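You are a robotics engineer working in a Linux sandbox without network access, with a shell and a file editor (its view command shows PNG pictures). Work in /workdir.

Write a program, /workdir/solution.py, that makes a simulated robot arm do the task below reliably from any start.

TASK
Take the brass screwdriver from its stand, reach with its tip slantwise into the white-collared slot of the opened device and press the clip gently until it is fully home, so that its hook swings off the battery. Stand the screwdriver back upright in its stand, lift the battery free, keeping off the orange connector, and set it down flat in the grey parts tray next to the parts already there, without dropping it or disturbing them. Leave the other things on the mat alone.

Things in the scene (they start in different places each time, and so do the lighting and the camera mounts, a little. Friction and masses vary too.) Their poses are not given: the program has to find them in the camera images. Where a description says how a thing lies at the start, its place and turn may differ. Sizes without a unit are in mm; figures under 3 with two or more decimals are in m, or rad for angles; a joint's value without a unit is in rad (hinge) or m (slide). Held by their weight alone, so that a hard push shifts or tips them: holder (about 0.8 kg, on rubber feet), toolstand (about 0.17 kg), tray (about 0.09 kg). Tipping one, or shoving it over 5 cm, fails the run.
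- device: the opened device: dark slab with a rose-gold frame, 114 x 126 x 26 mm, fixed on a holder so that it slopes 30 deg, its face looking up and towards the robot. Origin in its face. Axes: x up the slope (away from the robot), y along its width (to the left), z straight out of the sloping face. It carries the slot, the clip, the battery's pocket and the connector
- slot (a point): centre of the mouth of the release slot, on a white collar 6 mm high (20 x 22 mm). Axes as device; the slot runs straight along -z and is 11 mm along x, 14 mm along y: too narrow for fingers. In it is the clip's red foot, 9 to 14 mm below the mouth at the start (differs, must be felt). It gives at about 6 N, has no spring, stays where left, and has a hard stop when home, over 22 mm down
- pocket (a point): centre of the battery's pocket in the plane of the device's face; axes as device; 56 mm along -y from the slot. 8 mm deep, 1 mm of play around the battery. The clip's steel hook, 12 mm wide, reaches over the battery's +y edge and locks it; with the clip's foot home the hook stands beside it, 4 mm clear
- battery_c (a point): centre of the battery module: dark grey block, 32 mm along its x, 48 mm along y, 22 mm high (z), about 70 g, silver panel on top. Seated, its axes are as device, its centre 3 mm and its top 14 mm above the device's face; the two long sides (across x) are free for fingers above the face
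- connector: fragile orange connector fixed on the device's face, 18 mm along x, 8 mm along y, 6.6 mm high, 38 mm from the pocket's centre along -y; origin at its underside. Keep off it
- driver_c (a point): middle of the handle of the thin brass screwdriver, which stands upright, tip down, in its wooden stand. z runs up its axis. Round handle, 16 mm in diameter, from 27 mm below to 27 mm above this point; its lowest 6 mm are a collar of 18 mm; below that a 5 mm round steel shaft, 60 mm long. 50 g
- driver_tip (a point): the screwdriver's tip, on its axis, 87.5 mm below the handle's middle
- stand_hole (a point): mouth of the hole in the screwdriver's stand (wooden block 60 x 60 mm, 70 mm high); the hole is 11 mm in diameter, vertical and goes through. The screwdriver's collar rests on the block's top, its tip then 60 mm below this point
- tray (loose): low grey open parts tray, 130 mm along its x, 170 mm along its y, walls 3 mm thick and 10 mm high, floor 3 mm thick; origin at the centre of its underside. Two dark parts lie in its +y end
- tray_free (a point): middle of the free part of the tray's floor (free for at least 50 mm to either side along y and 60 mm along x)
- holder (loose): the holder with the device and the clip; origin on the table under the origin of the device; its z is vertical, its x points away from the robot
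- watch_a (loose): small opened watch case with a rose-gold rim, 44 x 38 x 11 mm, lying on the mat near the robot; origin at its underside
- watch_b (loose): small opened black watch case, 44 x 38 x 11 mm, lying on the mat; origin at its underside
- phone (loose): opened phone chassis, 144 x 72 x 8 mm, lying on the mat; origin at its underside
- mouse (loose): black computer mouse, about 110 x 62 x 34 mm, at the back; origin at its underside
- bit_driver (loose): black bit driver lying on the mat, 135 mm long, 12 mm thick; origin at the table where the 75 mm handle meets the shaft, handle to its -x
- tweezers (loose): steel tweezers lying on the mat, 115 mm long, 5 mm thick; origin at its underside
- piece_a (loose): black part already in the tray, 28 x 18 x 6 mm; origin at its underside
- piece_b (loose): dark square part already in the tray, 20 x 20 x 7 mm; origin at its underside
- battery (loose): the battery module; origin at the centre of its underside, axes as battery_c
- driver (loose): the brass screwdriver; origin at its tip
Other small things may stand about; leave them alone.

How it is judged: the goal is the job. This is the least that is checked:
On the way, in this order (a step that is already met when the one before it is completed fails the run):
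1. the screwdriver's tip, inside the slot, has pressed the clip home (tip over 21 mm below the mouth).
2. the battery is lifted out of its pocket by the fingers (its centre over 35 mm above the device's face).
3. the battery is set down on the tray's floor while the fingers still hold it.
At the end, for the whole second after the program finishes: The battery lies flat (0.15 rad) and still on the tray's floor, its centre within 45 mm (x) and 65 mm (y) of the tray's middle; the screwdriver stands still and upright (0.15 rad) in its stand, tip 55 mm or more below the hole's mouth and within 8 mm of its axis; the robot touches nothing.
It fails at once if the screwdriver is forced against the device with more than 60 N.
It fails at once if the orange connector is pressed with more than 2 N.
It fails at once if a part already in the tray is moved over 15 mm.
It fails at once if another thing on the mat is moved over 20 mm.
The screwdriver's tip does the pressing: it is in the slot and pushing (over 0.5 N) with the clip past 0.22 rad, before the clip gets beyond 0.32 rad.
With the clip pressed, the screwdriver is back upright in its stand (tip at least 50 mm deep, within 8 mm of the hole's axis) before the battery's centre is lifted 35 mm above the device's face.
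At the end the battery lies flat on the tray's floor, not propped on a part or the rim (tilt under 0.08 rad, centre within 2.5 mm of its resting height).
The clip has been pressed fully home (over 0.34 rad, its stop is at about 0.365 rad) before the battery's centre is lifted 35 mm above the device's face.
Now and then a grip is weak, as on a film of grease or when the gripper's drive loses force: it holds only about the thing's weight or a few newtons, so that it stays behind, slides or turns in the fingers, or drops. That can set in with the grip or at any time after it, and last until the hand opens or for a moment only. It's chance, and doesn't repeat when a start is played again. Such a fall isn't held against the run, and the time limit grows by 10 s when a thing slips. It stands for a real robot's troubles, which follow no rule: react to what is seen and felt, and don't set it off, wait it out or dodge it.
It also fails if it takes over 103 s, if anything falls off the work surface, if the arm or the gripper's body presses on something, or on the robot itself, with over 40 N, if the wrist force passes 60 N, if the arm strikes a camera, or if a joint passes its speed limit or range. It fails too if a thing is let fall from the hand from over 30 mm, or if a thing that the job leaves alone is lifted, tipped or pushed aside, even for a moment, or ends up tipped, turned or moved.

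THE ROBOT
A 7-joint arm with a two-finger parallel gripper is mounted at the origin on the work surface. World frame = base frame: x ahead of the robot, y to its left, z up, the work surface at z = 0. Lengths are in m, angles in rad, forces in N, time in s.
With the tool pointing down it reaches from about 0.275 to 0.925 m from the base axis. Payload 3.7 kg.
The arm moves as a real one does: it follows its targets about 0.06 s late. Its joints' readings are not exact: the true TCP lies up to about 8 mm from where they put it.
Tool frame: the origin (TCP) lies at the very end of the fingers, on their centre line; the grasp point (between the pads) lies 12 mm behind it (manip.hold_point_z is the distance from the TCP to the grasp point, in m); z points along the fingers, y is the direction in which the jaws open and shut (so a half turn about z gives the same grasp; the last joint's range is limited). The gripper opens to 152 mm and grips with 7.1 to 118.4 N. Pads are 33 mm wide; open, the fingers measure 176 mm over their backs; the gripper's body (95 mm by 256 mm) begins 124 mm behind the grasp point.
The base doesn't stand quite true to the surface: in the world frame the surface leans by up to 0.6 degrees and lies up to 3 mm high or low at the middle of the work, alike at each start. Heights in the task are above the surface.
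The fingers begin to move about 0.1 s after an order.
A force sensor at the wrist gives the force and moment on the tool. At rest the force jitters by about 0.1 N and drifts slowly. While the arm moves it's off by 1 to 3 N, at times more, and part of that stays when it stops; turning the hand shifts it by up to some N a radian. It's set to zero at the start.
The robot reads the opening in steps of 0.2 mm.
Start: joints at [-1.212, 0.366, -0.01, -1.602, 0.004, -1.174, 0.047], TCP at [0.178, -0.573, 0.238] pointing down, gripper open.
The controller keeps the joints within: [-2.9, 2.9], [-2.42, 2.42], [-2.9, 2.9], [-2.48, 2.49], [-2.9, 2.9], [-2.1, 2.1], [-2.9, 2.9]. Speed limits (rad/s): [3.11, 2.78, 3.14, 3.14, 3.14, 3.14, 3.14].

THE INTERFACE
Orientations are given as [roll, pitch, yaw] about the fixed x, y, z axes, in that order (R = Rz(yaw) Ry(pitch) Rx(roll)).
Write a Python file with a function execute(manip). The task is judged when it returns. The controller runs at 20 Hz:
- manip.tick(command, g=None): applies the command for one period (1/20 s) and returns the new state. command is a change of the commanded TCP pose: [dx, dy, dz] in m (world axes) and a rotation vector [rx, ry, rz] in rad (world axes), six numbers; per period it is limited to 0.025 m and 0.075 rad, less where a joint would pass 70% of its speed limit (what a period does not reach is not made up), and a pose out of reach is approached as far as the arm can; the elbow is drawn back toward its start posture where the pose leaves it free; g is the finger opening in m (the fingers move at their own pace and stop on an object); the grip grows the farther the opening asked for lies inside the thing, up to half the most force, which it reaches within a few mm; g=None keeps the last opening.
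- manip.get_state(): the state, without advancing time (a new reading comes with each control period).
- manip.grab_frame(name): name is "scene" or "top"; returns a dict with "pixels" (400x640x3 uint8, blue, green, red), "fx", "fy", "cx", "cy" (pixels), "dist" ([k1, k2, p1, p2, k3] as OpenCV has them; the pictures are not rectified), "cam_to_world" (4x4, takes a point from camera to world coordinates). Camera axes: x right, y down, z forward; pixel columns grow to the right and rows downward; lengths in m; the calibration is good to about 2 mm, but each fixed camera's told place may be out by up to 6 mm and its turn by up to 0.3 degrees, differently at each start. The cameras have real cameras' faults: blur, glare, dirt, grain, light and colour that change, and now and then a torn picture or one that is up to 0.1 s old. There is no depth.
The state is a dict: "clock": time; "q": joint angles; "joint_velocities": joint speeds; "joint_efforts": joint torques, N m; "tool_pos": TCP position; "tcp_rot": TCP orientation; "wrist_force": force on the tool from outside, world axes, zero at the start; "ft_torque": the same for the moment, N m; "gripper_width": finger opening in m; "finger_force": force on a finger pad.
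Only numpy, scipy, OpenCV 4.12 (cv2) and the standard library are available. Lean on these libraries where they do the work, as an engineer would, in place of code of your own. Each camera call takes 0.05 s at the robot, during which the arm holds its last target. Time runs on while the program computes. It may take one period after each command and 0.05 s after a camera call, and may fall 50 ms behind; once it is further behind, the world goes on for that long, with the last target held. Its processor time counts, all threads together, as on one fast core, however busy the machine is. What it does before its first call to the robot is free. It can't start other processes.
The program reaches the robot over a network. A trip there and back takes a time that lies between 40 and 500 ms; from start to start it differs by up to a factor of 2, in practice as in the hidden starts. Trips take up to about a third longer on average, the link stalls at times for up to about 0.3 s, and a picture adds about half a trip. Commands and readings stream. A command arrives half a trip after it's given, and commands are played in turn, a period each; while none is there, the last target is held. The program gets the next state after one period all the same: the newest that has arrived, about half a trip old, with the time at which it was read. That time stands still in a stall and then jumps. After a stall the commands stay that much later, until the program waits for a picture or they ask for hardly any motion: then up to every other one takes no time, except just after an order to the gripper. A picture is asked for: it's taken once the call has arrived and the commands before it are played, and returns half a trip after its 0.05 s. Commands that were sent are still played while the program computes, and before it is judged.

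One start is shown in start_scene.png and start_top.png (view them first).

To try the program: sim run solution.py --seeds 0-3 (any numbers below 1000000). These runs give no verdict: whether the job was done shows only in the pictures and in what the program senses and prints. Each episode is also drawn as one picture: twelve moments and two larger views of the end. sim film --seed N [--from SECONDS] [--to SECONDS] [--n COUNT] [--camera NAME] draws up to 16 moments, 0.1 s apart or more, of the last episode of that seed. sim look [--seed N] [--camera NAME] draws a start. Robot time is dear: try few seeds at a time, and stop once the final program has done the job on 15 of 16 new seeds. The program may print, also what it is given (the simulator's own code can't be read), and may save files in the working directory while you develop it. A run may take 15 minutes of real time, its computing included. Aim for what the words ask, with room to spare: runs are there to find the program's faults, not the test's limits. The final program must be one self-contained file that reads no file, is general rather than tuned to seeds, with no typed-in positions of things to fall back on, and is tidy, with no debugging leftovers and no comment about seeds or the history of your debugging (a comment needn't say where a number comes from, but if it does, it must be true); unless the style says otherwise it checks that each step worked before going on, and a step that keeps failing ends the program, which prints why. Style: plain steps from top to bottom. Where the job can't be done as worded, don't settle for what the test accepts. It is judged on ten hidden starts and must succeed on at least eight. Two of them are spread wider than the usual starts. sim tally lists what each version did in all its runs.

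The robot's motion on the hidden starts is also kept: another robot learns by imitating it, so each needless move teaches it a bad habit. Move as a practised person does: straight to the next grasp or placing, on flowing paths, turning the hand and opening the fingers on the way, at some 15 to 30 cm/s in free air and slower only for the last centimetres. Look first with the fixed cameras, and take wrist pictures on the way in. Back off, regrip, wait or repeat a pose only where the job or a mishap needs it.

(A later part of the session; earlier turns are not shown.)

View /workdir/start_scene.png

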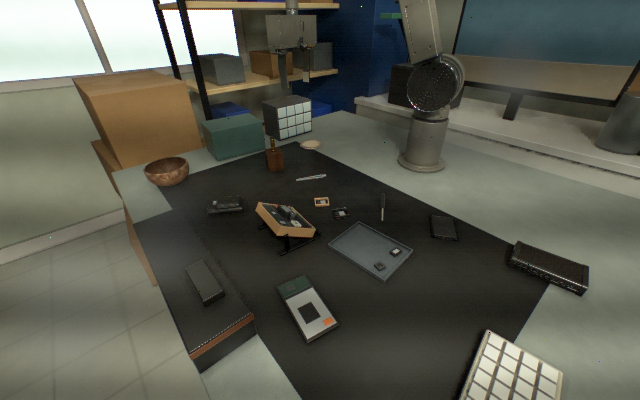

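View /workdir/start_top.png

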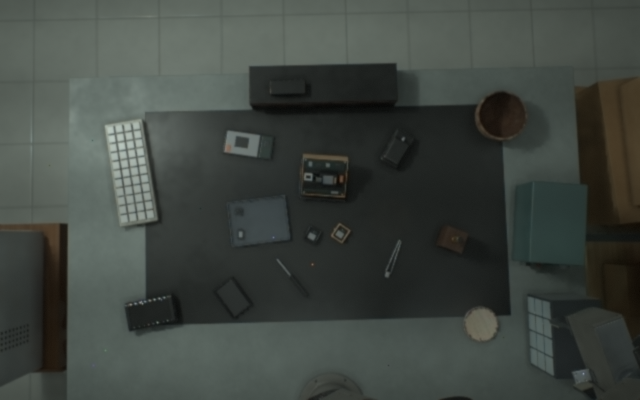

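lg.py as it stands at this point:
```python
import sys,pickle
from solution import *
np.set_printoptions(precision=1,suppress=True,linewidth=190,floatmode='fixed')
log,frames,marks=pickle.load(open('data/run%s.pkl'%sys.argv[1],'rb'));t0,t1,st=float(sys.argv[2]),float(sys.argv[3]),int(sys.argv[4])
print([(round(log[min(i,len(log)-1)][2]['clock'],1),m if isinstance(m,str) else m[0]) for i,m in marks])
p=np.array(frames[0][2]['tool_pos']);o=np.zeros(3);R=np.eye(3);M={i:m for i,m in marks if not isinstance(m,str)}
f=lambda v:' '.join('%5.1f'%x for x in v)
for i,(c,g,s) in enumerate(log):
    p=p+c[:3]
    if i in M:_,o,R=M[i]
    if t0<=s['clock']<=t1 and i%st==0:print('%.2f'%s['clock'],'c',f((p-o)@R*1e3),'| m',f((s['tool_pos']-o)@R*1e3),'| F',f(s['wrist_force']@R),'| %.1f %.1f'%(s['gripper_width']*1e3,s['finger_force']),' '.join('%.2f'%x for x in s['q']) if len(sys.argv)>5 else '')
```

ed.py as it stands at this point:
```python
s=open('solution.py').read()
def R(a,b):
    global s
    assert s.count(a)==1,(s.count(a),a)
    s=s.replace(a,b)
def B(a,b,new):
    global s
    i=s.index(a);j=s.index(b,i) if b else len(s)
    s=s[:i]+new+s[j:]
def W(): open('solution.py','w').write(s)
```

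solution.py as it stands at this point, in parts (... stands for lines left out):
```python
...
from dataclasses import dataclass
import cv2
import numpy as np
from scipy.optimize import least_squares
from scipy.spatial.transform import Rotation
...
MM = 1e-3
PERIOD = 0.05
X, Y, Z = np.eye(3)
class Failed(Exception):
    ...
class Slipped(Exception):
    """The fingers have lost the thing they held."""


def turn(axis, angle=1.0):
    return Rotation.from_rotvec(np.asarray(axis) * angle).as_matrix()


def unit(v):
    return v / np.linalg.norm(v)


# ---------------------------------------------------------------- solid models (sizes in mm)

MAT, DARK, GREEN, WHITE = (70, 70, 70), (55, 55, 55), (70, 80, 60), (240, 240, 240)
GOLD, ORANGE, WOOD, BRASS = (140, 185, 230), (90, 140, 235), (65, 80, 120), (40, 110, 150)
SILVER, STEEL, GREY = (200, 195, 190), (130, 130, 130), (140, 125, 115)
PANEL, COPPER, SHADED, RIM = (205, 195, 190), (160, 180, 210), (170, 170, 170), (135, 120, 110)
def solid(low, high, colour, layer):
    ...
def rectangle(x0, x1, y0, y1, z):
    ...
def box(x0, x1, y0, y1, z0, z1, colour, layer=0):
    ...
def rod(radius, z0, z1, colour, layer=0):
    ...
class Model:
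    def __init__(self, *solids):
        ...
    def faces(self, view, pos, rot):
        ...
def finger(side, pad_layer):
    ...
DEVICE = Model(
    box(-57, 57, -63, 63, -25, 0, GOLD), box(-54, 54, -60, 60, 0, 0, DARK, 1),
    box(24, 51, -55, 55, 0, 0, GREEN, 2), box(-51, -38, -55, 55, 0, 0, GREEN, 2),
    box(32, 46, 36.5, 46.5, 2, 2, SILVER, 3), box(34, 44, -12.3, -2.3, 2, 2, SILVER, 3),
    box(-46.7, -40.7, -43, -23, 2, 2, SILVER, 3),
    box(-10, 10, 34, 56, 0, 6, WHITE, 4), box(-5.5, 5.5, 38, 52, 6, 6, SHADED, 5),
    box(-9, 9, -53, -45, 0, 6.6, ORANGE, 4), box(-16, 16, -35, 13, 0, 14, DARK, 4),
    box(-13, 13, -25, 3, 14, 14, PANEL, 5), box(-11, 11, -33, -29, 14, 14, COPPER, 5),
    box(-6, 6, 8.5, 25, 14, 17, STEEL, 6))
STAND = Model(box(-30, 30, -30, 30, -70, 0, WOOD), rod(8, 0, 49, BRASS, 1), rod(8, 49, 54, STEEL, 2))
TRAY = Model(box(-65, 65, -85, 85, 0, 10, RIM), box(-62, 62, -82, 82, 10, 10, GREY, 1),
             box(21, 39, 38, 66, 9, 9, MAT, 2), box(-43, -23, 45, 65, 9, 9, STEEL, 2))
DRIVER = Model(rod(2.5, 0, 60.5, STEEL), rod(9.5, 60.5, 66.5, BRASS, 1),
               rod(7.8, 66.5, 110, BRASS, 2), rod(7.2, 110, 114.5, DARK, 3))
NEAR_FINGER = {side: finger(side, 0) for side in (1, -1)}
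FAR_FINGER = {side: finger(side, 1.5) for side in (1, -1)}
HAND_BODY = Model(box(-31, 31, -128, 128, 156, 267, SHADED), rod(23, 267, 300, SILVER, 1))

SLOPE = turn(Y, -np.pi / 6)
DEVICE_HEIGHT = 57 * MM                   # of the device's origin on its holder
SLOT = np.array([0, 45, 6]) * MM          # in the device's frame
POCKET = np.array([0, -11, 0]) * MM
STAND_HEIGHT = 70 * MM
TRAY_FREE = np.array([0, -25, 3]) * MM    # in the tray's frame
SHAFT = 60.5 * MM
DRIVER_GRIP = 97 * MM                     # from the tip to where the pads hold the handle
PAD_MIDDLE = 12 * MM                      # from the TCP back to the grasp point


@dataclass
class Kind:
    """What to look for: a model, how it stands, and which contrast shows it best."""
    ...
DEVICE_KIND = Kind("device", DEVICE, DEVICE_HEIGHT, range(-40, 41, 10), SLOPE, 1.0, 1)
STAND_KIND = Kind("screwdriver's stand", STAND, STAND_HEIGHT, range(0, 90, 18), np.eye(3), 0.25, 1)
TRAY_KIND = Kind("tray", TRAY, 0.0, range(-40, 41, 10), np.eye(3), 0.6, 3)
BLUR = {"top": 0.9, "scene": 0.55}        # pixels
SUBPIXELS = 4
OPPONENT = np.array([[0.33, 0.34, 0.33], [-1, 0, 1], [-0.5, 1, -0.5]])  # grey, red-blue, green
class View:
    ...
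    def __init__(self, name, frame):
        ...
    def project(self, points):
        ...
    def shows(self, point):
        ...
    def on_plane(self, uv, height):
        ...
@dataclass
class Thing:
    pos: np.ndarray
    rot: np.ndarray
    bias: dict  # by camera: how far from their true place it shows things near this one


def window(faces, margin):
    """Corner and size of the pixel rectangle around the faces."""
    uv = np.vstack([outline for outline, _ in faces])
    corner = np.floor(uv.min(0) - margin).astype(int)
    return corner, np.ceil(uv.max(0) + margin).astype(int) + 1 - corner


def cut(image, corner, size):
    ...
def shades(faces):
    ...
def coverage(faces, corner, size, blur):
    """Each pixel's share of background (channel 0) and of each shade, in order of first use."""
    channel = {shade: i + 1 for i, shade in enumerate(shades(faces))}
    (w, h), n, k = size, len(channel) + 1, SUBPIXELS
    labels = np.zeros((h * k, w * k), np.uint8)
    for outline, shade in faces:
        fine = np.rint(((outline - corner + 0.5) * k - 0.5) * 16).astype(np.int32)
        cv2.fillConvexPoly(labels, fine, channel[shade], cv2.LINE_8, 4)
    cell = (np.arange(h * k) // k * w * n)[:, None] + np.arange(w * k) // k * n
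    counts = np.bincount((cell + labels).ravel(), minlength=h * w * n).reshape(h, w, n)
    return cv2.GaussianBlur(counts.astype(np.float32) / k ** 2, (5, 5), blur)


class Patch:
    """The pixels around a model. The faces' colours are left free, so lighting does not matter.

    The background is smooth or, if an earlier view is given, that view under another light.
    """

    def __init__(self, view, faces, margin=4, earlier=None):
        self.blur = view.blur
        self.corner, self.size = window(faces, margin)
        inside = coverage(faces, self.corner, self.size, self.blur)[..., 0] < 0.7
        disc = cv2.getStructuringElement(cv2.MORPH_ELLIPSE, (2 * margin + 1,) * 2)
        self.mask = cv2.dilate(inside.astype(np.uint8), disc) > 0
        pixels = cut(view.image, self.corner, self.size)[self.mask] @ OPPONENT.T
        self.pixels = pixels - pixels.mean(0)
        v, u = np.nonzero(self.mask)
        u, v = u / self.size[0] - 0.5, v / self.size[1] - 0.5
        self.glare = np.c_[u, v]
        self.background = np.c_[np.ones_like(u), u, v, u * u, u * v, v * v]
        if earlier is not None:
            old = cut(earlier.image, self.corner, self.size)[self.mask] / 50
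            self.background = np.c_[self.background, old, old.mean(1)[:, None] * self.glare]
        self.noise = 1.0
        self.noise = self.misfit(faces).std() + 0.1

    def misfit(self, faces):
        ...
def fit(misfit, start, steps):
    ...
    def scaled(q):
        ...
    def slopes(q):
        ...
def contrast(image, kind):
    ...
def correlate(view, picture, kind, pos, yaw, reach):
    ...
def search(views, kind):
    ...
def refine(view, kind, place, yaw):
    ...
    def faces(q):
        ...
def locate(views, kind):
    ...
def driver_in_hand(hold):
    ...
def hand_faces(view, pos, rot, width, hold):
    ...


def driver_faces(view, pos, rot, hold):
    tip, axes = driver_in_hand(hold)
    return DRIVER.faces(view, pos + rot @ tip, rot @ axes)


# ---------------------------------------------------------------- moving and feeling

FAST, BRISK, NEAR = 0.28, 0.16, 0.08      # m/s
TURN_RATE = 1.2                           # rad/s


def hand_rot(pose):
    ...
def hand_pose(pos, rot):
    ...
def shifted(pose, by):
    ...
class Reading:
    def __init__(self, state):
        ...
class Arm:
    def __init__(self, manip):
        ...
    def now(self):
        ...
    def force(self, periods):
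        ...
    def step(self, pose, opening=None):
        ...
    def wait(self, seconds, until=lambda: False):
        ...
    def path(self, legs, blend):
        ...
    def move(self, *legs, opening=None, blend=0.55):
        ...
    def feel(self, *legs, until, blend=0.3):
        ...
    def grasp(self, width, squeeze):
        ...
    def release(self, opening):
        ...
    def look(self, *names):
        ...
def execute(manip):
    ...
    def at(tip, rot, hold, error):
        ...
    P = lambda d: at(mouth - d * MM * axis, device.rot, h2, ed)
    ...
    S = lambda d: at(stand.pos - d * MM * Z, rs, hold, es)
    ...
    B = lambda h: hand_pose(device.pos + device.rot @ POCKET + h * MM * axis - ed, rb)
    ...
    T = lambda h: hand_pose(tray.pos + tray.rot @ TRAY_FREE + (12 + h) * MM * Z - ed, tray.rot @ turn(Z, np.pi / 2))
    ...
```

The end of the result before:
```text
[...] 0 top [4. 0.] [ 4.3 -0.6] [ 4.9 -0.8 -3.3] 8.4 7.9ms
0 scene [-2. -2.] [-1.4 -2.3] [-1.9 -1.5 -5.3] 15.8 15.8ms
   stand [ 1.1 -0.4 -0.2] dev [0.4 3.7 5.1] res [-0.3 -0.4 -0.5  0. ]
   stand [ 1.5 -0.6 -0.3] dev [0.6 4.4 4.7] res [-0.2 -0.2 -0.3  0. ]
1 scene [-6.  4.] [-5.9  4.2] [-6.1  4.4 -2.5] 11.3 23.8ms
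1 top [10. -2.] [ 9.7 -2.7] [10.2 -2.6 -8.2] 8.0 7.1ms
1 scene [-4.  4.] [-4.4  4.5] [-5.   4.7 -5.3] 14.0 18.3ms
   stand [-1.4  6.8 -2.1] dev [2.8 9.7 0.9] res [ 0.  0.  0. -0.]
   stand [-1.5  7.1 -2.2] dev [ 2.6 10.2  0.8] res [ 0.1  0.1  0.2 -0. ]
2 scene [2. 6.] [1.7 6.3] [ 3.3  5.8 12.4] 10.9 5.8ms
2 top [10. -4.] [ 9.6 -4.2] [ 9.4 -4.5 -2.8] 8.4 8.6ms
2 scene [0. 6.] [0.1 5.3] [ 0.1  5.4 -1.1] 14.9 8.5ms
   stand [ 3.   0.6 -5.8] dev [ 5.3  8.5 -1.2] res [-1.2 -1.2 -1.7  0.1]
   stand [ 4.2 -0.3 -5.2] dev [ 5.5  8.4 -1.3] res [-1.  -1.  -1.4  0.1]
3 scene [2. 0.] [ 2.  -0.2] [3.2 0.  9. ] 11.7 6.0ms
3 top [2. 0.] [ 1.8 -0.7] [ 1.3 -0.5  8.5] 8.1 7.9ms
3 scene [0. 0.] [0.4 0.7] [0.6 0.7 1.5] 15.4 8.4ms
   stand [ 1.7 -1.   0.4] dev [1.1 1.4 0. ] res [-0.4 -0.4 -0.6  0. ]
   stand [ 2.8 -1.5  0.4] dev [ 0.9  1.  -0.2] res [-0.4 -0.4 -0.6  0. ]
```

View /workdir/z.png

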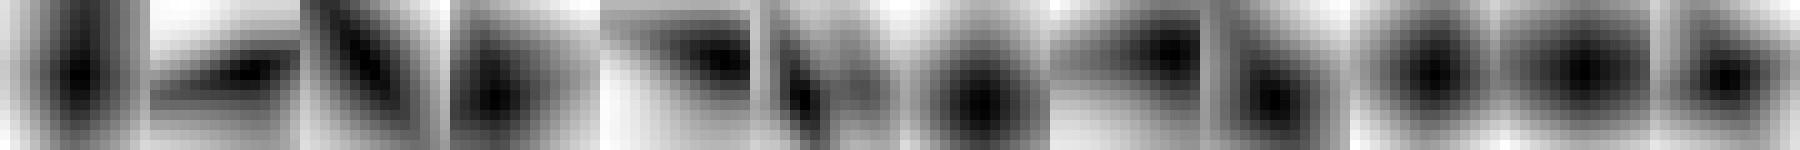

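```bash
cd /workdir; export OPENBLAS_NUM_THREADS=1; python3 lg.py 2 9.3 14 4 q | cut -c1-50,76-; python3 lg.py 0 42.5 42.7 4 q; cat > kin.py <<'E'
import pickle
from solution import *
AX=[Z,Y,Z,-Y,Z,-Y,Z]
def fk(q,l):
    R=np.eye(3);p=np.zeros(3);J=[]
    for a,x,d in zip(AX,q,[l[0]*Z,0*Z,l[1]*Z+l[4]*X,l[5]*X,l[2]*Z+l[6]*X+l[8]*Y,l[7]*X,l[3]*Z]):
        J.append((p,R@a));R=R@turn(a,x);p=p+R@d
    return p,R,np.array([np.r_[np.cross(a,p-o),a] for o,a in J]).T
if __name__=='__main__':
    log=pickle.load(open('data/run2.pkl','rb'))[0]+pickle.load(open('data/run0.pkl','rb'))[0]
    r=least_squares(lambda l:np.ravel([fk(s['q'],l)[0]-s['tool_pos'] for p,g,s in log[::20]]),[.3,.45,.48,.3,0,0,0,0,0]);print((r.x*1000).round(1),abs(r.fun).max())
    s=log[300][2];print((fk(s['q'],r.x)[1].T@Reading(s).rot).round(3))
E
python3 kin.py
```

```text
[(5.7, 'grasp'), (12.8, 'press'), (12.8, 'frame'),
9.31 c 463.0 -173.8 197.7 | m 462.2 -303.4 204.2 |.2 32.8 -0.57 0.27 0.04 -1.83 0.01 -0.99 -1.43
9.50 c 464.9 -118.3 196.0 | m 463.6 -250.2 204.1 |.2 32.7 -0.47 0.19 0.01 -1.95 0.04 -0.88 -1.19
9.62 c 466.7 -62.8 194.3 | m 464.9 -217.5 203.4 | 2 32.7 -0.40 0.14 -0.00 -2.02 0.04 -0.81 -1.02
9.93 c 469.2 -10.3 191.4 | m 466.3 -133.2 200.6 | 2 32.7 -0.21 0.02 -0.00 -2.20 -0.02 -0.62 -0.47
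10.10 c 477.7  15.5 177.1 | m 467.5 -88.3 199.3 | 2 32.7 -0.13 -0.04 0.05 -2.30 -0.12 -0.52 -0.09
10.31 c 489.0  15.5 157.1 | m 469.7 -45.1 197.7 | 2 32.8 -0.09 -0.09 0.17 -2.40 -0.30 -0.43 0.37
10.48 c 492.2  14.7 151.2 | m 476.6 -16.4 195.3 | 2 32.8 -0.03 -0.09 0.20 -2.46 -0.51 -0.36 0.76
10.72 c 492.3  14.6 151.2 | m 489.7  -8.7 171.6 | 2 32.8 0.23 0.01 -0.06 -2.47 -0.79 -0.27 1.07
12.98 c  -5.4   8.7  18.7 | m  -1.0 -13.6  20.5 | 2 32.8 0.31 0.07 -0.15 -2.47 -0.88 -0.22 1.14
13.19 c  -2.6   4.1  14.1 | m  -1.4 -12.5  20.5 | 2 32.8 0.31 0.07 -0.16 -2.47 -0.88 -0.22 1.14
13.32 c  -0.2   0.4   9.6 | m  -1.4 -13.2  19.6 | 2 32.8 0.33 0.08 -0.18 -2.47 -0.89 -0.21 1.15
13.59 c  -0.0   0.0   6.1 | m   0.4 -19.5  14.2 | 2 32.8 0.40 0.11 -0.29 -2.47 -0.99 -0.17 1.23
13.76 c  -0.0   0.0   2.9 | m   1.7 -21.9  10.9 | 2 33.6 0.47 0.13 -0.38 -2.47 -1.08 -0.13 1.31
13.99 c  -0.0   0.0   0.7 | m  -1.9 -22.7   6.0 | 2 34.3 0.54 0.17 -0.48 -2.47 -1.13 -0.09 1.36
[(4.8, 'grasp'), (13.0, 'press'), (13.0, 'frame'), (35.2, 'frame'), (42.2, 'frame'), (46.3, 'frame')]
42.68 c  -0.0  -0.0   4.0 | m   1.0   0.0   4.5 | F  -0.7  -5.7  -0.3 | 48.0 0.0 0.63 0.63 -0.48 -2.07 -0.16 -0.05 -0.82
[332.7 520.6 477.1 364.1 -48.3  -4.7  61.5 -58.4 -39.3] 0.044242625285435266
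[[-1.  0. -0.]
 [ 0.  1.  0.]
 [ 0.  0. -1.]]
```

```bash
cd /workdir; export OPENBLAS_NUM_THREADS=1; cat > kin.py <<'E'
import pickle
from solution import *
np.set_printoptions(precision=2,suppress=True,linewidth=190)
AX=[Z,Y,Z,-Y,Z,-Y,Z]
def rots(q):
    R=np.eye(3);o=[]
    for a,x in zip(AX,q):R=R@cv2.Rodrigues(a*x)[0];o.append(R)
    return o
log=sum([pickle.load(open('data/run%d.pkl'%i,'rb'))[0] for i in range(3)],[])[::10]
A=np.vstack([np.hstack(rots(s['q'])) for _,_,s in log]);y=np.ravel([s['tool_pos'] for _,_,s in log])
D=np.linalg.lstsq(A,y,rcond=1e-6)[0];err=abs(A@D-y).max();D=D.reshape(7,3)
def fk(q):
    Rs=rots(q);p=np.zeros(3);J=[]
    for a,R,d in zip(AX,Rs,D):J.append((p,R@a));p=p+R@d
    return p,R@np.diag([-1,1,-1]),np.array([np.r_[np.cross(a,p-o),a] for o,a in J]).T
if __name__=='__main__':print(D*1000,err)
E
python3 kin.py
```

```text
[[ -0.    45.   303.42]
 [ -0.    45.   275.31]
 [  0.   -34.9  275.31]
 [  0.   -34.9  218.56]
 [  0.   -25.22 218.56]
 [ -0.   -25.22 205.11]
 [ -0.     0.   205.11]] 1.0061396160665481e-15
```

```bash
cd /workdir; export OPENBLAS_NUM_THREADS=1; python3 - <<'E'
from ed import *
B("# ---------------------------------------------------------------- moving",None,'''def best_of(options, misfit):
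    return min(options, key=lambda option: np.hypot(1, misfit(option)).sum())


def measure_hand(shots, empty, near, hold=None, expected=np.zeros(3)):
    """How far the hand is from where the arm says, as seen beside the Thing near."""
    rows, values = [np.diag([0.2, 0.2, 0.35])], [expected * [0.2, 0.2, 0.35]]
    for view, reading in shots:
        ray = unit(reading.pos - view.eye)
        side = unit(np.cross(ray, view.rot[:, 1]))
        across = np.array([side, np.cross(side, ray)])

        def faces(shift):
            pos = reading.pos + near.bias[view.name] + shift @ across
            return hand_faces(view, pos, reading.rot, reading.width, hold)

        shift = across @ expected
        patch = Patch(view, faces(shift), 7, empty[view.name])
        shift = best_of([shift + np.array([a, b]) * MM for a in (-12, -6, 0, 6, 12) for b in (-7, 0, 7)],
                        lambda s: patch.misfit(faces(s)))
        patch = Patch(view, faces(shift), 4, empty[view.name])
        rows.append(2 * across)
        values.append(2 * fit(lambda s: patch.misfit(faces(s)), shift, np.full(2, 0.9 * MM)))
    return np.linalg.lstsq(np.vstack(rows), np.concatenate(values), rcond=None)[0]


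def measure_hold(shot, empty, near, error, hold):
    """How the screwdriver sits in the fingers, given the hand's error and the hold expected."""
    view, reading = shot
    pos = reading.pos + near.bias[view.name] + error

    def faces(h):
        return hand_faces(view, pos, reading.rot, reading.width, h)

    def around(holds, margin):
        outline = [face for h in holds for face in driver_faces(view, pos, reading.rot, h)]
        return Patch(view, faces(hold), margin, empty[view.name], outline)

    leans = np.linspace(-0.66, 0.66, 23)
    patch = around([hold + (0, -15 * MM, lean) for lean in leans] + [hold], 5)
    found = hold
    for changes in ([(a * MM, 0, 0) for a in range(-15, 16, 3)] + [(0, 0, lean) for lean in leans],
                    [(0, a * MM, 0) for a in range(-24, 25, 3)],
                    [(a * MM, 0, lean) for a in (-6, -3, 0, 3, 6) for lean in (-0.05, 0, 0.05)]):
        found = best_of(found + np.array(changes), lambda h: patch.misfit(faces(h)))
    patch = around([found], 4)
    lean = hold[2] if abs(found[2] - hold[2]) < 0.08 else found[2]
    return fit(lambda h: np.r_[patch.misfit(faces(h)), np.full(9, (h[2] - lean) / 0.02)],
               found, np.array([0.8 * MM, 0.8 * MM, 0.012]))


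def brass_at(view, stand):
    """How strongly a handle standing in the stand shows against what is behind it."""
    redness = contrast(view.image, STAND_KIND)[..., 1]
    spots = view.project(stand.pos + stand.bias[view.name] + np.outer([25, 30, 35, 40], Z * MM))
    return np.mean([cv2.getRectSubPix(redness, (5, 1), spot.tolist()).max() for spot in spots])


# ---------------------------------------------------------------- moving and feeling

FAST, BRISK, NEAR = 0.28, 0.16, 0.07      # m/s
TURN_RATE = 1.1                           # rad/s
JOINT_SPEED_CAP = 0.66 * np.array([3.11, 2.78, 3.14, 3.14, 3.14, 3.14, 3.14])

# How far inside a thing the fingers are asked to close. The arm is stiff and its readings come
# late, so contacts are made with a grip that lets the thing slide before the force grows large.
FIRM, MEDIUM, LIGHT = 1.6 * MM, 0.75 * MM, 0.35 * MM


def hand_rot(pose):
    """A pose is (x, y, z, tilt about x, tilt about y, yaw). The hand's z runs from the TCP to the wrist."""
    return turn([pose[3], pose[4], 0]) @ turn(Z, pose[5])


def hand_pose(pos, rot):
    tilt = np.cross(Z, rot[:, 2]) / np.sinc(np.arccos(np.clip(rot[2, 2], -1, 1)) / np.pi)
    return np.r_[pos, tilt[:2], yaw_of(turn(-tilt) @ rot)]


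def shifted(pose, by):
    return pose + np.r_[by, 0, 0, 0]


@dataclass
class Leg:
    pose: np.ndarray
    speed: float
    opening: float = None  # ordered as the leg begins


class Reading:
    def __init__(self, state):
        self.clock = state["clock"]
        self.pos = np.array(state["tool_pos"])
        self.rot = Rotation.from_euler("xyz", state["tcp_rot"]).as_matrix() @ np.diag([1, -1, -1])
        self.force = np.array(state["wrist_force"])
        self.width, self.grip = state["gripper_width"], state["finger_force"]
        self.capped = np.any(np.abs(state["joint_velocities"]) > JOINT_SPEED_CAP)


class Arm:
    def __init__(self, manip):
        self.manip = manip
        self.readings = [Reading(manip.get_state())]
        self.pose = hand_pose(self.now.pos, self.now.rot)
        self.holding = False

    @property
    def now(self):
        return self.readings[-1]

    def usual_force(self):
        return np.median([r.force for r in self.readings[-14:-3]], axis=0)

    def step(self, pose, opening=None):
        spin = Rotation.from_matrix(hand_rot(pose) @ hand_rot(self.pose).T).as_rotvec()
        self.readings.append(Reading(self.manip.tick(np.r_[pose[:3] - self.pose[:3], spin], opening)))
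        self.pose = pose
        if self.holding and all(r.grip < 0.05 for r in self.readings[-4:]):
            self.holding = False
            raise Slipped

    def wait(self, seconds, until=lambda: False):
        for _ in range(round(seconds / PERIOD)):
            if until():
                return True
            self.step(self.pose)
        return until()

    def catch_up(self):
        """At rest: if the controller has dropped part of a motion, go on from where the arm is."""
        actual = hand_pose(self.now.pos, self.now.rot)
        gap = actual - self.pose
        if np.linalg.norm(gap[:3]) > 5 * MM or np.linalg.norm(gap[3:]) > 0.04:
            print('DBG catch up', gap)
            self.pose = actual

    def move(self, *legs, until=None, blend=0.55, pace=1.0):
        """Run through the legs with corners and ends smoothed. True if until() has stopped it."""
        poses, starts = [self.pose], []
        for leg in legs:
            change = leg.pose - poses[-1]
            seconds = max(np.linalg.norm(change[:3]) / leg.speed, np.linalg.norm(change[3:]) / TURN_RATE) / pace
            starts.append(len(poses) - 1)
            poses += list(np.linspace(poses[-1], leg.pose, int(seconds / PERIOD) + 2)[1:])
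        kernel = np.hanning(round(blend / PERIOD) + 2)[1:-1]
        steps = np.array([np.convolve(d, kernel / kernel.sum()) for d in np.diff(poses, axis=0).T]).T
        for i, pose in enumerate(self.pose + np.cumsum(steps, axis=0)):
            self.step(pose, legs[starts.index(i)].opening if i in starts else None)
            if until and until():
                return True
            if self.now.capped:
                self.wait(1.2)
                self.catch_up()
                rest = legs[np.searchsorted(starts, i, "right") - 1:]
                return self.move(*rest, until=until, blend=blend, pace=0.6 * pace)
        return bool(until) and self.wait(0.5, until)

    def grasp(self, width):
        """Close softly on a thing of the given width, and tell whether it is firmly held."""
        def firm():
            return all(r.grip > 15 for r in self.readings[-2:])

        for opening in np.linspace(width + 8 * MM, width - FIRM, 7):
            self.step(self.pose, opening)
        self.holding = self.wait(1.3, firm) and abs(self.now.width - width) < 4 * MM
        return self.holding

    def release(self, opening):
        """Ease off any push and open the fingers."""
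        self.holding = False
        width = self.now.width
        self.step(shifted(self.pose, np.clip(self.now.pos[2] - self.pose[2], 0, 2 * MM) * Z), opening)
        self.wait(0.3, lambda: self.now.width > width + 2 * MM)

    def look(self, *names):
        """A (view, reading) shot from each of the named cameras."""
        shots = []
        for name in names:
            view = View(name, self.manip.grab_frame(name))
            self.readings.append(Reading(self.manip.get_state()))
            shots.append((view, self.now))
        return shots


# ---------------------------------------------------------------- the steps of the job

HANDLE_WIDTH, BATTERY_WIDTH = 16 * MM, 32 * MM
OPEN = 48 * MM
TRIES = 4


class Job:
    def __init__(self, manip):
        self.arm = Arm(manip)
        self.aside = self.arm.pose          # the start pose leaves both cameras a clear view
        self.stand_error = np.zeros(3)      # the hand's true place less its reading, at the stand
        self.device_error = np.zeros(3)     # the same at the device

    def survey(self):
        """Find the device, the stand and the tray."""
        kinds = DEVICE_KIND, STAND_KIND, TRAY_KIND
        for _ in range(TRIES):
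            views = [view for view, _ in self.arm.look("top", "scene")]
            things = [locate(views, kind) for kind in kinds]
            missing = [kind.name for kind, thing in zip(kinds, things) if thing is None]
            if not missing:
                break
        else:
            raise Failed("the cameras do not show the " + " or the ".join(missing))
        self.device, self.stand, self.tray = things
        self.empty = {view.name: view for view in views}

        # At the stand the jaws close across the scene camera's line of sight, where it sees best.
        sight = self.empty["scene"].eye - self.stand.pos
        self.upright = turn(Z, np.arctan2(sight[1], sight[0]))

        # Near the base the arm cannot tilt the hand by the whole slope: a slanted grip makes up the rest.
        self.lean = -np.interp(np.linalg.norm(self.device.pos[:2]), [0.45, 0.65], [0.30, 0])

    def driver_pose(self, tip, rot, error):
        offset, axes = driver_in_hand(self.hold)
        return hand_pose(tip - rot @ axes.T @ offset - error, rot @ axes.T)

    def in_stand(self, depth):
        """The pose with the screwdriver's tip depth mm down the stand's hole."""
        return self.driver_pose(self.stand.pos - depth * MM * Z, self.upright, self.stand_error)

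    def in_slot(self, depth):
        """The pose with the screwdriver's tip depth mm down the slot."""
        tip = self.device.pos + self.device.rot @ (SLOT - depth * MM * Z)
        return self.driver_pose(tip, self.device.rot, self.device_error)

    def over_pocket(self, height):
        """The pose astride the battery, with the fingers' ends height mm above the device's face."""
        pos = self.device.pos + self.device.rot @ (POCKET + height * MM * Z)
        return hand_pose(pos - self.device_error, self.device.rot @ turn(Z, np.pi / 2))

    def over_tray(self, height):
        """The pose with the fingers' ends height mm above the free part of the tray's floor."""
        pos = self.tray.pos + self.tray.rot @ (TRAY_FREE + height * MM * Z)
        last_joint_limit = np.arctan2(pos[1], pos[0]) + 2.5
        return np.r_[pos - self.device_error, 0, 0, min(yaw_of(self.tray.rot) + np.pi / 2, last_joint_limit)]

    def take_driver(self):
        arm = self.arm
        self.hold = np.array([0, 0, self.lean])
        for _ in range(TRIES):
            arm.move(Leg(self.in_stand(SEATED - 46), FAST, OPEN))
            arm.wait(0.15)
            shots = arm.look("scene")
            self.stand_error = measure_hand(shots, self.empty, self.stand, None, self.stand_error)
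            print('DBG es', self.stand_error * 1e3, 'brass', brass_at(shots[0][0], self.stand), brass_at(self.empty['scene'], self.stand)); arm.manip.mark(('grasp', self.in_stand(SEATED)[:3], self.upright))
            arm.move(Leg(self.in_stand(SEATED - 32), NEAR), Leg(self.in_stand(SEATED), NEAR), blend=0.4)
            arm.wait(0.15)
            if arm.grasp(HANDLE_WIDTH):
                return
            arm.release(OPEN)
        raise Failed("the fingers get no firm hold of the screwdriver")

    def aim_at_slot(self, *legs):
        """Bring the tip over the slot and see where it is. False if the screwdriver sits badly."""
        self.arm.move(*legs, Leg(self.in_slot(-20), BRISK))
        self.arm.wait(0.2)
        shots = self.arm.look("top", "scene")
        self.device_error = measure_hand(shots, self.empty, self.device, self.hold, self.device_error)
        self.hold = measure_hold(shots[1], self.empty, self.device, self.device_error, self.hold)
        print('DBG ed', self.device_error * 1e3, 'hold', (self.hold - (0, 0, self.lean)) * 1e3, 'lean', self.lean)
        self.arm.wait(PERIOD)
        self.arm.catch_up()
        return np.all(np.abs(self.hold - (0, 0, self.lean)) < (14 * MM, 12 * MM, 0.09))

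    def push_into_slot(self, aim):
        """Push along the slot until something hard is met: its depth in mm, or None."""
        arm, axis = self.arm, self.device.rot[:, 2]
        mouth = self.in_slot(0)[:3]
        pushes, free = [], [arm.now.force @ axis]

        def leg(depth, speed, opening=None):
            return Leg(shifted(self.in_slot(depth), aim), speed, opening)

        def depth():
            return (mouth - arm.now.pos) @ axis / MM

        def stopped():
            push = arm.now.force @ axis - np.median(free[-20:])
            if push < 2:
                free.append(arm.now.force @ axis)
            else:
                pushes.append(push)
            if depth() < 4:
                return depth() > -10 and push > 5
            giving = np.median(pushes) if len(pushes) > 5 else 7.0
            return push > np.clip(giving + 4, 9.5, 13)

        arm.manip.mark(('press', mouth, self.device.rot))  # DBG
        if arm.move(leg(-15, 0.05, HANDLE_WIDTH - MEDIUM), leg(20, 0.011), leg(32, 0.004), until=stopped, blend=0.3):
            print('DBG stop', depth(), 'giving', np.median(pushes), len(pushes))
            return depth()
        return None

    def press_clip(self):
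        """Press the clip home. False if the screwdriver must be gripped afresh first."""
        arm, axis = self.arm, self.device.rot[:, 2]
        self.device_error = self.stand_error
        good = self.aim_at_slot(Leg(self.in_stand(-50), BRISK), Leg(self.in_slot(-60), FAST))
        # Where the handle lies across the pads tells the hand's error along the line of sight.
        self.stand_error = self.stand_error - self.hold[0] * self.upright[:, 0]
        for aim in (0, 0, 0), (0, 0, 0), (4, 0, 0), (-4, 0, 0), (0, 5, 0), (0, -5, 0):
            if not good:
                return False
            depth = self.push_into_slot(self.device.rot @ aim * MM)
            if depth is not None and depth > 20:
                return True
            print("The tip has not reached the clip's stop; aiming again.")
            good = self.aim_at_slot(self.out_of_slot())
        raise Failed("the tip does not get down to the clip's stop")

    def out_of_slot(self):
        axis = self.device.rot[:, 2]
        back = (self.in_slot(-8)[:3] - self.arm.pose[:3]) @ axis
        return Leg(shifted(self.arm.pose, max(back, 0) * axis), NEAR, HANDLE_WIDTH - FIRM)

    def return_driver(self):
        arm = self.arm

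        def depth():
            return (self.in_stand(0)[2] - arm.now.pos[2]) / MM

        def touched():
            return depth() > -8 and (arm.now.force - arm.usual_force())[2] > 4.5

        arm.move(self.out_of_slot(), Leg(self.in_slot(-65), BRISK), Leg(self.in_stand(-50), FAST),
                 Leg(self.in_stand(-16), BRISK))
        arm.wait(0.15)
        shots = arm.look("scene")
        e = measure_hand(shots, self.empty, self.stand, self.hold, self.stand_error)
        h = measure_hold(shots[0], self.empty, self.stand, e, self.hold)
        print('DBG back', (e - self.stand_error) @ self.upright * 1e3, (h - self.hold) * 1e3, brass_at(shots[0][0], self.stand)); arm.manip.mark(('seat', self.in_stand(0)[:3], self.upright))
        arm.move(Leg(self.in_stand(10), 0.022, HANDLE_WIDTH - LIGHT), Leg(self.in_stand(54), NEAR),
                 Leg(self.in_stand(75), 0.01), until=touched, blend=0.35)
        print('DBG seat', depth(), arm.now.grip)
        if depth() < 45:
            raise Failed("blocked")
        arm.release(OPEN)

    def take_battery(self):
        arm = self.arm
        arm.move(Leg(shifted(arm.pose, 75 * MM * Z), FAST), Leg(self.over_pocket(75), FAST),
                 Leg(self.over_pocket(20), BRISK), Leg(self.over_pocket(4), 0.03))
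        arm.manip.mark(('batt', self.over_pocket(0)[:3], self.device.rot))  # DBG
        if not arm.grasp(BATTERY_WIDTH):
            raise Failed("no battery")

    def lay_battery(self):
        arm = self.arm

        def height():
            return (arm.now.pos[2] - self.over_tray(0)[2]) / MM

        def touched():
            return height() < 22 and (arm.now.force - arm.usual_force())[2] > 4

        arm.move(Leg(self.over_pocket(16), 0.04), Leg(self.over_pocket(80), BRISK), Leg(self.over_tray(105), FAST),
                 Leg(self.over_tray(30), BRISK), Leg(self.over_tray(20), 0.03, BATTERY_WIDTH - LIGHT),
                 Leg(self.over_tray(4), 0.008), until=touched)
        print('DBG floor', height(), arm.now.grip, arm.now.clock)
        arm.release(OPEN)
        arm.move(Leg(self.over_tray(90), BRISK))


def execute(manip):
    job = Job(manip)
    try:
        job.survey()
        job.take_driver()
        job.press_clip()
        job.return_driver()
        job.take_battery()
        job.lay_battery()
        job.arm.move(Leg(shifted(job.arm.pose, 0.1 * Z), FAST), Leg(job.aside, FAST)); job.arm.look('top', 'scene')  # DBG
    except Failed as reason:
        print("Stopped:", reason)
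''')
R("def __init__(self, view, faces, margin=4, earlier=None):","def __init__(self, view, faces, margin=4, earlier=None, part=None):")
R("""window(faces, margin)
        inside = coverage(faces,""","""window(part or faces, margin)
        inside = coverage(part or faces,""")
R('"""The pixels around a model. The','"""The pixels around a model, or part of it. The')
R("SHAFT = 60.5 * MM\n","SEATED = 60.5                             # mm from the stand's top down to the resting tip\n")
R("def unit(v)","def yaw_of(rot):\n    return np.arctan2(rot[1, 0], rot[0, 0])\n\n\ndef unit(v)")
W()
E
cat > iksim.py <<'E'
from kin import *
q0=np.array([-1.212,0.366,-0.01,-1.602,0.004,-1.174,0.047]);LIM=np.array([2.9,2.42,2.9,2.48,2.9,2.1,2.9])
class M:
    def __init__(s):s.q=q0.copy();s.v=0;s.l=9
    def get_state(s):
        p,R,J=fk(s.q);return dict(clock=0,tool_pos=p,tcp_rot=Rotation.from_matrix(R@np.diag([1,-1,-1])).as_euler('xyz'),wrist_force=np.zeros(3),gripper_width=0,finger_force=0,joint_velocities=np.zeros(7))
    def tick(s,c,g):
        p,R,J=fk(s.q);P=np.linalg.pinv(J);dq=P@c+.02*(np.eye(7)-P@J)@(q0-s.q)
        p2,R2,J=fk(s.q+dq);dq+=np.linalg.pinv(J)@np.r_[p+c[:3]-p2,Rotation.from_matrix(turn(c[3:])@R@R2.T).as_rotvec()]
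        s.q+=dq;s.v=max(s.v,abs(dq).max()*20/3.14);s.l=min(s.l,(LIM-abs(s.q)).min());return s.get_state()
rng=np.random.default_rng(0);O=[]
for i in range(60):
    m=M();j=Job(m);sg=rng.choice([-1,1]);U=rng.uniform
    yaw=U(-.45,.45);j.device=Thing(np.array([U(.47,.72),U(-.13,.13),.057]),turn(Z,yaw)@SLOPE,0)
    j.stand=Thing(np.array([U(.38,.65),sg*U(.2,.42),.07]),np.eye(3),0);j.tray=Thing(np.array([U(.38,.65),-sg*U(.17,.4),0]),turn(Z,U(-.4,.4)),0)
    j.upright=turn(Z,np.arctan2(.525-j.stand.pos[1],.955-j.stand.pos[0]));j.lean=-np.interp(np.linalg.norm(j.device.pos[:2]),[.45,.65],[.3,0]);j.hold=np.array([0,0,j.lean]);a=j.arm;r=[]
    for f in (lambda:a.move(Leg(j.in_stand(14),FAST),Leg(j.in_stand(60),NEAR)),lambda:a.move(Leg(j.in_stand(-50),BRISK),Leg(j.in_slot(-60),FAST),Leg(j.in_slot(-20),BRISK),Leg(j.in_slot(24),.01)),
      lambda:a.move(Leg(j.in_slot(-65),BRISK),Leg(j.in_stand(-50),FAST),Leg(j.in_stand(60),.04)),lambda:a.move(Leg(j.in_stand(-15),FAST),Leg(j.over_pocket(75),FAST),Leg(j.over_pocket(20),BRISK),Leg(j.over_pocket(4),.01)),
      lambda:a.move(Leg(j.over_pocket(80),BRISK),Leg(j.over_tray(105),FAST),Leg(j.over_tray(12),BRISK))):
        m.v=0;m.l=9;f();r+=[m.v,m.l]
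    O.append([*j.device.pos[:2],yaw,*j.stand.pos[:2]]+r[::2]+r[1::2])
O=np.array(O);print(O[(O[:,5:10].max(1)>.62)|(O[:,10:].min(1)<.08)]);print(np.median(O,0))
E
python3 iksim.py
```

```text
[[ 0.48 -0.13 -0.21  0.6   0.4   0.23  0.3   0.31  4.31  3.94  0.35  0.04  0.04 -0.14 -0.09]
 [ 0.58 -0.12 -0.18  0.41 -0.35  0.23  0.54  0.58  1.06  0.22  0.43  0.04  0.11  0.04  0.06]
 [ 0.59  0.1  -0.17  0.63  0.28  0.16  0.52  0.49  0.99  0.91  0.38  0.14  0.14 -0.04 -0.07]
 [ 0.57  0.1  -0.15  0.44  0.34  0.18  0.35  0.33  0.97  1.13  0.2   0.1   0.11 -0.11 -0.14]
 [ 0.48 -0.04  0.34  0.42 -0.3   0.19  0.23  0.22  0.84  1.4   0.38  0.06  0.06 -0.58 -0.57]
 [ 0.52 -0.11 -0.09  0.54 -0.27  0.18  0.29  0.3   0.77  2.9   0.57  0.05  0.05 -0.08 -0.23]
 [ 0.63  0.11 -0.36  0.5  -0.41  0.23  0.66  0.65  0.56  0.64  0.69  0.19  0.23  0.1   0.08]
 [ 0.54  0.01  0.38  0.5   0.4   0.18  0.46  0.48  1.21  1.66  0.25  0.09  0.08 -0.05 -0.19]
 [ 0.65 -0.13 -0.42  0.58  0.31  0.16  0.32  0.23  0.99  0.98  0.31  0.21  0.32  0.1   0.06]
 [ 0.58  0.12 -0.14  0.53  0.26  0.17  0.52  0.5   0.93  0.89  0.29  0.12  0.12 -0.07 -0.1 ]
 [ 0.54  0.02 -0.34  0.53 -0.38  0.2   0.61  0.62  0.94  0.87  0.67  0.07  0.1  -0.17 -0.19]
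 [ 0.48  0.08  0.37  0.49  0.38  0.18  0.35  0.4   1.41  0.62  0.27  0.01  0.01 -0.81 -0.8 ]
 [ 0.65  0.12 -0.2   0.41 -0.39  0.25  0.76  0.7   0.62  0.56  0.52  0.11  0.16  0.09  0.07]
 [ 0.71  0.07 -0.01  0.46  0.26  0.17  0.41  0.3   1.08  0.51  0.2   0.25  0.39  0.24  0.29]
 [ 0.55 -0.08  0.45  0.62  0.38  0.21  0.48  0.49  0.95  0.5   0.35  0.16  0.16  0.01 -0.04]
 [ 0.61 -0.08  0.06  0.52  0.32  0.17  0.31  0.31  0.43  1.11  0.26  0.13  0.14  0.05 -0.02]
 [ 0.49 -0.03  0.2   0.62  0.3   0.2   0.33  0.34  1.67  0.51  0.38  0.04  0.04 -0.78 -0.77]
 [ 0.49  0.1  -0.38  0.55 -0.31  0.18  0.54  0.55  0.7   0.58  0.61  0.1   0.1  -0.22 -0.22]
 [ 0.59  0.    0.19  0.59 -0.22  0.17  0.26  0.29  0.6   1.07  0.61  0.08  0.09  0.01 -0.07]
 [ 0.52  0.12  0.44  0.6   0.31  0.19  0.39  0.39  1.19  4.29  0.36  0.03  0.03 -0.05 -0.26]
 [ 0.49  0.09  0.37  0.48 -0.27  0.18  0.2   0.22  0.75  1.06  0.47  0.01  0.01 -0.79 -0.78]
 [ 0.49  0.05  0.34  0.59 -0.38  0.19  0.19  0.21  0.63  1.4   0.71  0.02  0.02 -0.79 -0.78]
 [ 0.57  0.01 -0.12  0.41 -0.29  0.22  0.62  0.64  3.41  1.12  0.36  0.01  0.06 -0.14 -0.18]
 [ 0.68  0.13  0.18  0.61 -0.29  0.19  0.74  0.56  0.64  0.35  0.71  0.17  0.3   0.2   0.25]
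 [ 0.49 -0.01 -0.1   0.5   0.29  0.17  0.28  0.28  4.8   3.89  0.29  0.01  0.01 -0.33 -0.41]
 [ 0.68  0.1   0.17  0.54 -0.21  0.19  0.79  0.59  0.65  0.41  0.52  0.15  0.29  0.2   0.23]
 [ 0.65 -0.06 -0.34  0.43  0.39  0.18  0.3   0.29  0.63  1.06  0.14  0.16  0.16  0.07  0.04]
 [ 0.55 -0.08  0.18  0.56  0.28  0.16  0.39  0.41  1.19  1.34  0.33  0.11  0.11 -0.01 -0.16]
 [ 0.48 -0.09  0.01  0.62 -0.37  0.19  0.25  0.24  1.    1.23  0.72  0.03  0.03 -0.81 -0.8 ]
 [ 0.53  0.08 -0.14  0.54 -0.3   0.18  0.54  0.56  1.24  1.45  0.61  0.03  0.05 -0.21 -0.23]
 [ 0.52  0.12  0.07  0.41  0.3   0.18  0.38  0.37  2.15  0.66  0.19  0.02  0.02 -0.24 -0.27]
 [ 0.49 -0.04  0.2   0.52 -0.29  0.18  0.22  0.2   1.02  1.15  0.56  0.04  0.04 -0.77 -0.77]
 [ 0.7  -0.11 -0.27  0.38  0.27  0.18  0.27  0.19  0.85  0.68  0.11  0.23  0.27  0.2   0.31]
 [ 0.71  0.06  0.08  0.64 -0.33  0.2   0.66  0.54  0.53  0.31  0.77  0.26  0.35  0.27  0.29]
 [ 0.63 -0.04  0.35  0.52 -0.25  0.2   0.3   0.32  0.35  0.49  0.53  0.16  0.15  0.12  0.04]
 [ 0.6  -0.01  0.21  0.46  0.25  0.18  0.32  0.33  0.61  1.19  0.22  0.11  0.11  0.03 -0.06]
 [ 0.6   0.09  0.15  0.51 -0.3   0.21  0.56  0.58  1.14  0.59  0.56 -0.    0.1   0.05  0.1 ]
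 [ 0.64 -0.03  0.31  0.54  0.32  0.17  0.55  0.55  0.61  0.56  0.26  0.16  0.15  0.11  0.06]
 [ 0.48 -0.08  0.36  0.55  0.37  0.2   0.42  0.42  1.21  1.01  0.32  0.09  0.09 -0.52 -0.42]
 [ 0.67 -0.07  0.01  0.4   0.32  0.18  0.2   0.2   0.35  0.7   0.12  0.17  0.24  0.15  0.13]
 [ 0.54 -0.06 -0.09  0.48  0.33  0.17  0.22  0.24  4.19  2.12  0.24  0.05  0.06 -0.08 -0.04]
 [ 0.61 -0.03  0.16  0.55  0.33  0.16  0.36  0.37  0.51  1.29  0.28  0.12  0.12  0.03 -0.04]
 [ 0.57  0.02  0.1   0.65  0.29  0.19  0.35  0.36  1.39  2.19  0.39  0.06  0.07 -0.02 -0.07]
 [ 0.54 -0.13  0.4   0.51  0.24  0.17  0.48  0.47  1.01  0.44  0.29  0.17  0.17 -0.14 -0.01]]
[ 0.61 -0.01  0.16  0.53  0.26  0.18  0.37  0.37  0.68  0.63  0.36  0.13  0.14  0.04  0.02]
```

```bash
cd /workdir; export OPENBLAS_NUM_THREADS=1; python3 - <<'E'
from ed import *
R("    return Rotation.from_rotvec(np.asarray(axis) * angle).as_matrix()","    return cv2.Rodrigues(np.asarray(axis, float) * angle)[0]")
R("@dataclass\nclass Leg:",'''def kinematics(q):
    """The hand's place and axes at the joint angles q, and the Jacobian."""
    pos, rot, origins, axes = np.zeros(3), np.eye(3), [], []
    for axis, angle, link in zip(JOINT_AXES, q, LINKS):
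        origins.append(pos)
        axes.append(rot @ axis)
        rot = rot @ turn(axis, angle)
        pos = pos + rot @ link
    return pos, rot * (-1, 1, -1), np.c_[np.cross(axes, pos - origins), axes].T


def joint_path(q, poses):
    """The joint angles that follow the poses from q with the least motion."""
    path = []
    for pose in poses:
        for _ in range(2):
            pos, rot, jacobian = kinematics(q)
            gap = np.r_[pose[:3] - pos, cv2.Rodrigues(hand_rot(pose) @ rot.T)[0].ravel()]
            q = q + jacobian.T @ np.linalg.solve(jacobian @ jacobian.T + 1e-5 * np.eye(6), gap)
        path.append(q)
    return np.array(path)


def schedule(q, pose, legs):
    """Poses along the legs, SAMPLES to a leg, with their times and joint angles."""
    ends = [pose] + [leg.pose for leg in legs]
    poses = np.vstack([pose] + [np.linspace(a, b, SAMPLES + 1)[1:] for a, b in zip(ends, ends[1:])])
    joints, changes = joint_path(q, poses), np.diff(poses, axis=0)
    seconds = np.max([np.linalg.norm(changes[:, :3], axis=1) / np.repeat([leg.speed for leg in legs], SAMPLES),
                      np.linalg.norm(changes[:, 3:], axis=1) / TURN_RATE,
                      np.abs(np.diff(joints, axis=0)).max(1) / JOINT_RATE], axis=0)
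    return poses, np.r_[0, np.cumsum(seconds)], joints


@dataclass
class Leg:''')
R("TURN_RATE = 1.1                           # rad/s\n","""TURN_RATE, JOINT_RATE = 1.15, 1.35        # rad/s
SAMPLES = 10
JOINT_AXES = Z, Y, Z, -Y, Z, -Y, Z
LINKS = np.array([(0, 0, 303.4), (0, 90, 0), (0, -69.8, 550.6), (0, 0, 0),
                  (0, -50.4, 437.1), (0, 0, 0), (0, 0, 410.2)]) * MM
JOINT_RANGE = np.array([2.9, 2.42, 2.9, 2.48, 2.9, 2.1, 2.9])
""")
B("        poses, starts = [self.pose], []","        kernel =","""        poses, times, _ = schedule(self.now.q, self.pose, legs)
        ticks = times / (PERIOD * pace)
        starts = [int(tick) for tick in ticks[:-1:SAMPLES]]
        poses = np.array([np.interp(np.arange(ticks[-1] + 1.001), ticks, column) for column in poses.T]).T
""")
R("            self.step(pose, legs[starts.index(i)].opening if i in starts else None)\n","""            openings = [leg.opening for leg, start in zip(legs, starts) if start == i and leg.opening]
            self.step(pose, openings[-1] if openings else None)
""")
R('        self.pos = np.array(state["tool_pos"])\n','        self.q, self.pos = np.array(state["q"]), np.array(state["tool_pos"])\n')
B("    def over_pocket","    def take_driver",'''    def battery_pose(self, pos, rot):
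        """The pose astride a battery with axes rot, with the pads' lowest corner level with pos."""
        side, lean = self.battery_grip
        lift = 16.5 * MM * abs(np.sin(lean)) * rot[:, 2]
        return hand_pose(pos + lift - self.device_error, rot @ turn(X, lean) @ turn(Z, side * np.pi / 2))

    def over_pocket(self, height):
        """The pose with the fingers' ends height mm above the device's face."""
        return self.battery_pose(self.device.pos + self.device.rot @ (POCKET + height * MM * Z), self.device.rot)

    def over_tray(self, height):
        """The pose with the fingers' ends height mm above the free part of the tray's floor."""
        return self.battery_pose(self.tray.pos + self.tray.rot @ (TRAY_FREE + height * MM * Z), self.tray.rot)

    def choose_battery_grip(self):
        """Pick the hand's side, and the least sideways lean that keeps the joints off their limits."""
        q = joint_path(self.arm.now.q, np.linspace(self.arm.pose, self.in_stand(0), SAMPLES))[-1]
        costs = {}
        for lean in 0, 0.1, -0.1, 0.2, -0.2, 0.3, -0.3:
            if costs and min(costs.values()) < 4 + 12 * abs(lean):
                break
            for side in 1, -1:
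                self.battery_grip = side, lean
                poses = self.over_pocket(70), self.over_pocket(4), self.over_tray(105)
                _, times, joints = schedule(q, self.in_stand(0), [Leg(pose, FAST) for pose in poses])
                excess = np.maximum(np.abs(joints).max(0) - JOINT_RANGE + ([0.02] * 6 + [0.2]), 0)
                costs[side, lean] = times[-1] + 12 * abs(lean) + excess @ ([200] * 6 + [20])
        self.battery_grip = min(costs, key=costs.get)

''')
R("[0.30, 0])\n","[0.30, 0])\n        self.hold = np.array([0, 0, self.lean])\n        self.choose_battery_grip()\n        print('DBG', self.device.pos, self.battery_grip)\n")
R("self.over_pocket(75)","self.over_pocket(70)");R("self.over_pocket(80)","self.over_pocket(75)")
W()
t=open('iksim.py').read()
t=t.replace("clock=0,","clock=0,q=s.q.copy(),").replace("a=j.arm;","a=j.arm;j.choose_battery_grip();").replace("*j.stand.pos[:2]]+r[::2]+r[1::2]","*j.stand.pos[:2]]+r[::2]+r[1::2]+list(j.battery_grip)").replace("O[:,10:].min(1)<.08","O[:,10:15].min(1)<.01")+"print(np.unique(O[:,15:],axis=0,return_counts=True))"
open('iksim.py','w').write(t)
E
time python3 iksim.py; cat > t10.py <<'E'
from kin import *
exec(open('iksim.py').read().split('rng=')[0])
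for sd in (0,1):
  log=pickle.load(open('data/run%d.pkl'%sd,'rb'))[0];m=M();Q=[m.tick(c,g)['q'] for c,g,s in log]
  for i in (150,250,620,700,730,760):
    if i+7<len(log):print(Q[i],log[i+7][2]['q']-Q[i])
E
python3 t10.py
```

```text
[[ 0.59  0.1  -0.17  0.63  0.28  0.17  0.44  0.42  0.45  0.44  0.38  0.14  0.14  0.02 -0.01  1.   -0.1 ]
 [ 0.57  0.1  -0.15  0.44  0.34  0.18  0.35  0.34  0.4   0.43  0.2   0.1   0.11  0.07 -0.04  1.   -0.3 ]
 [ 0.58  0.12 -0.14  0.53  0.26  0.17  0.43  0.42  0.43  0.43  0.29  0.12  0.12  0.05 -0.    1.   -0.2 ]
 [ 0.71  0.07 -0.01  0.46  0.26  0.17  0.39  0.32  0.79  0.42  0.2   0.25  0.39  0.24  0.29  1.    0.  ]
 [ 0.49  0.09  0.37  0.48 -0.27  0.19  0.2   0.22  0.38  0.44  0.47  0.01  0.01  0.02  0.03 -1.    0.1 ]
 [ 0.57  0.01 -0.12  0.41 -0.29  0.23  0.44  0.43  0.43  0.39  0.36  0.01  0.06  0.06  0.2  -1.    0.  ]
 [ 0.53  0.08 -0.14  0.54 -0.3   0.19  0.43  0.43  0.44  0.5   0.61  0.03  0.05  0.    0.09 -1.    0.1 ]
 [ 0.7  -0.11 -0.27  0.38  0.27  0.19  0.29  0.2   0.83  0.41  0.11  0.23  0.27  0.2   0.31  1.    0.  ]
 [ 0.6   0.09  0.15  0.51 -0.3   0.22  0.44  0.42  0.52  0.45  0.56 -0.    0.1   0.04  0.1   1.    0.  ]]
[ 0.61 -0.01  0.16  0.53  0.26  0.19  0.37  0.38  0.43  0.38  0.36  0.13  0.14  0.12  0.12 -1.    0.  ]
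(array([[-1. , -0.1],
       [-1. ,  0. ],
       [-1. ,  0.1],
       [-1. ,  0.2],
       [-1. ,  0.3],
       [ 1. , -0.3],
       [ 1. , -0.2],
       [ 1. , -0.1],
       [ 1. ,  0. ]]), array([ 1, 19, 10,  1,  2,  2,  1,  1, 23]))
[-0.08  0.16  0.57 -2.24 -0.9  -0.56  1.44] [ 0.79  0.13 -0.9   0.17  0.37  0.11 -0.34]
[-0.19  0.39  0.67 -2.34 -1.63 -0.6   2.15] [ 1.12  0.26 -1.34  0.3   1.51  0.5  -1.28]
[-1.1   0.44  0.64 -1.75 -0.29 -1.06 -1.47] [ 0.48  0.06 -0.67  0.15  0.31  0.01 -0.3 ]
[-1.07  0.37  0.67 -1.85 -0.26 -0.95 -1.42] [ 0.48  0.07 -0.68  0.18  0.28 -0.03 -0.3 ]
[-0.07  0.29  0.33 -2.31 -1.28 -0.35  0.14] [ 0.64  0.12 -0.74  0.19  0.99  0.12 -0.91]
[-0.22  0.46  0.5  -2.31 -1.74 -0.45  0.54] [ 0.85  0.18 -0.97  0.25  1.61  0.39 -1.4 ]
[-0.1   0.08  0.64 -2.16 -0.19 -0.66  0.35] [ 0.66  0.11 -0.66  0.19  0.14 -0.13 -0.12]
[ 0.12  0.29  0.17 -2.18 -0.29 -0.17  0.28] [ 0.21  0.04 -0.26  0.1   0.46 -0.04 -0.44]
[ 0.15  0.3   0.13 -2.16 -0.22 -0.17  0.21] [ 0.19  0.04 -0.23  0.08  0.41 -0.04 -0.39]
[ 0.13  0.26  0.64 -2.05 -0.2  -0.89  0.49] [ 0.57  0.08 -0.72  0.15  0.23 -0.01 -0.26]
[ 0.15  0.34  0.62 -2.11 -0.28 -0.77  0.57] [ 0.55  0.07 -0.7   0.15  0.32 -0.   -0.35]
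[ 0.1   0.25  0.66 -2.05 -0.2  -0.89  0.46] [ 0.6   0.12 -0.74  0.13  0.24  0.03 -0.24]

real	1m9.087s
user	1m8.933s
sys	0m0.099s
```

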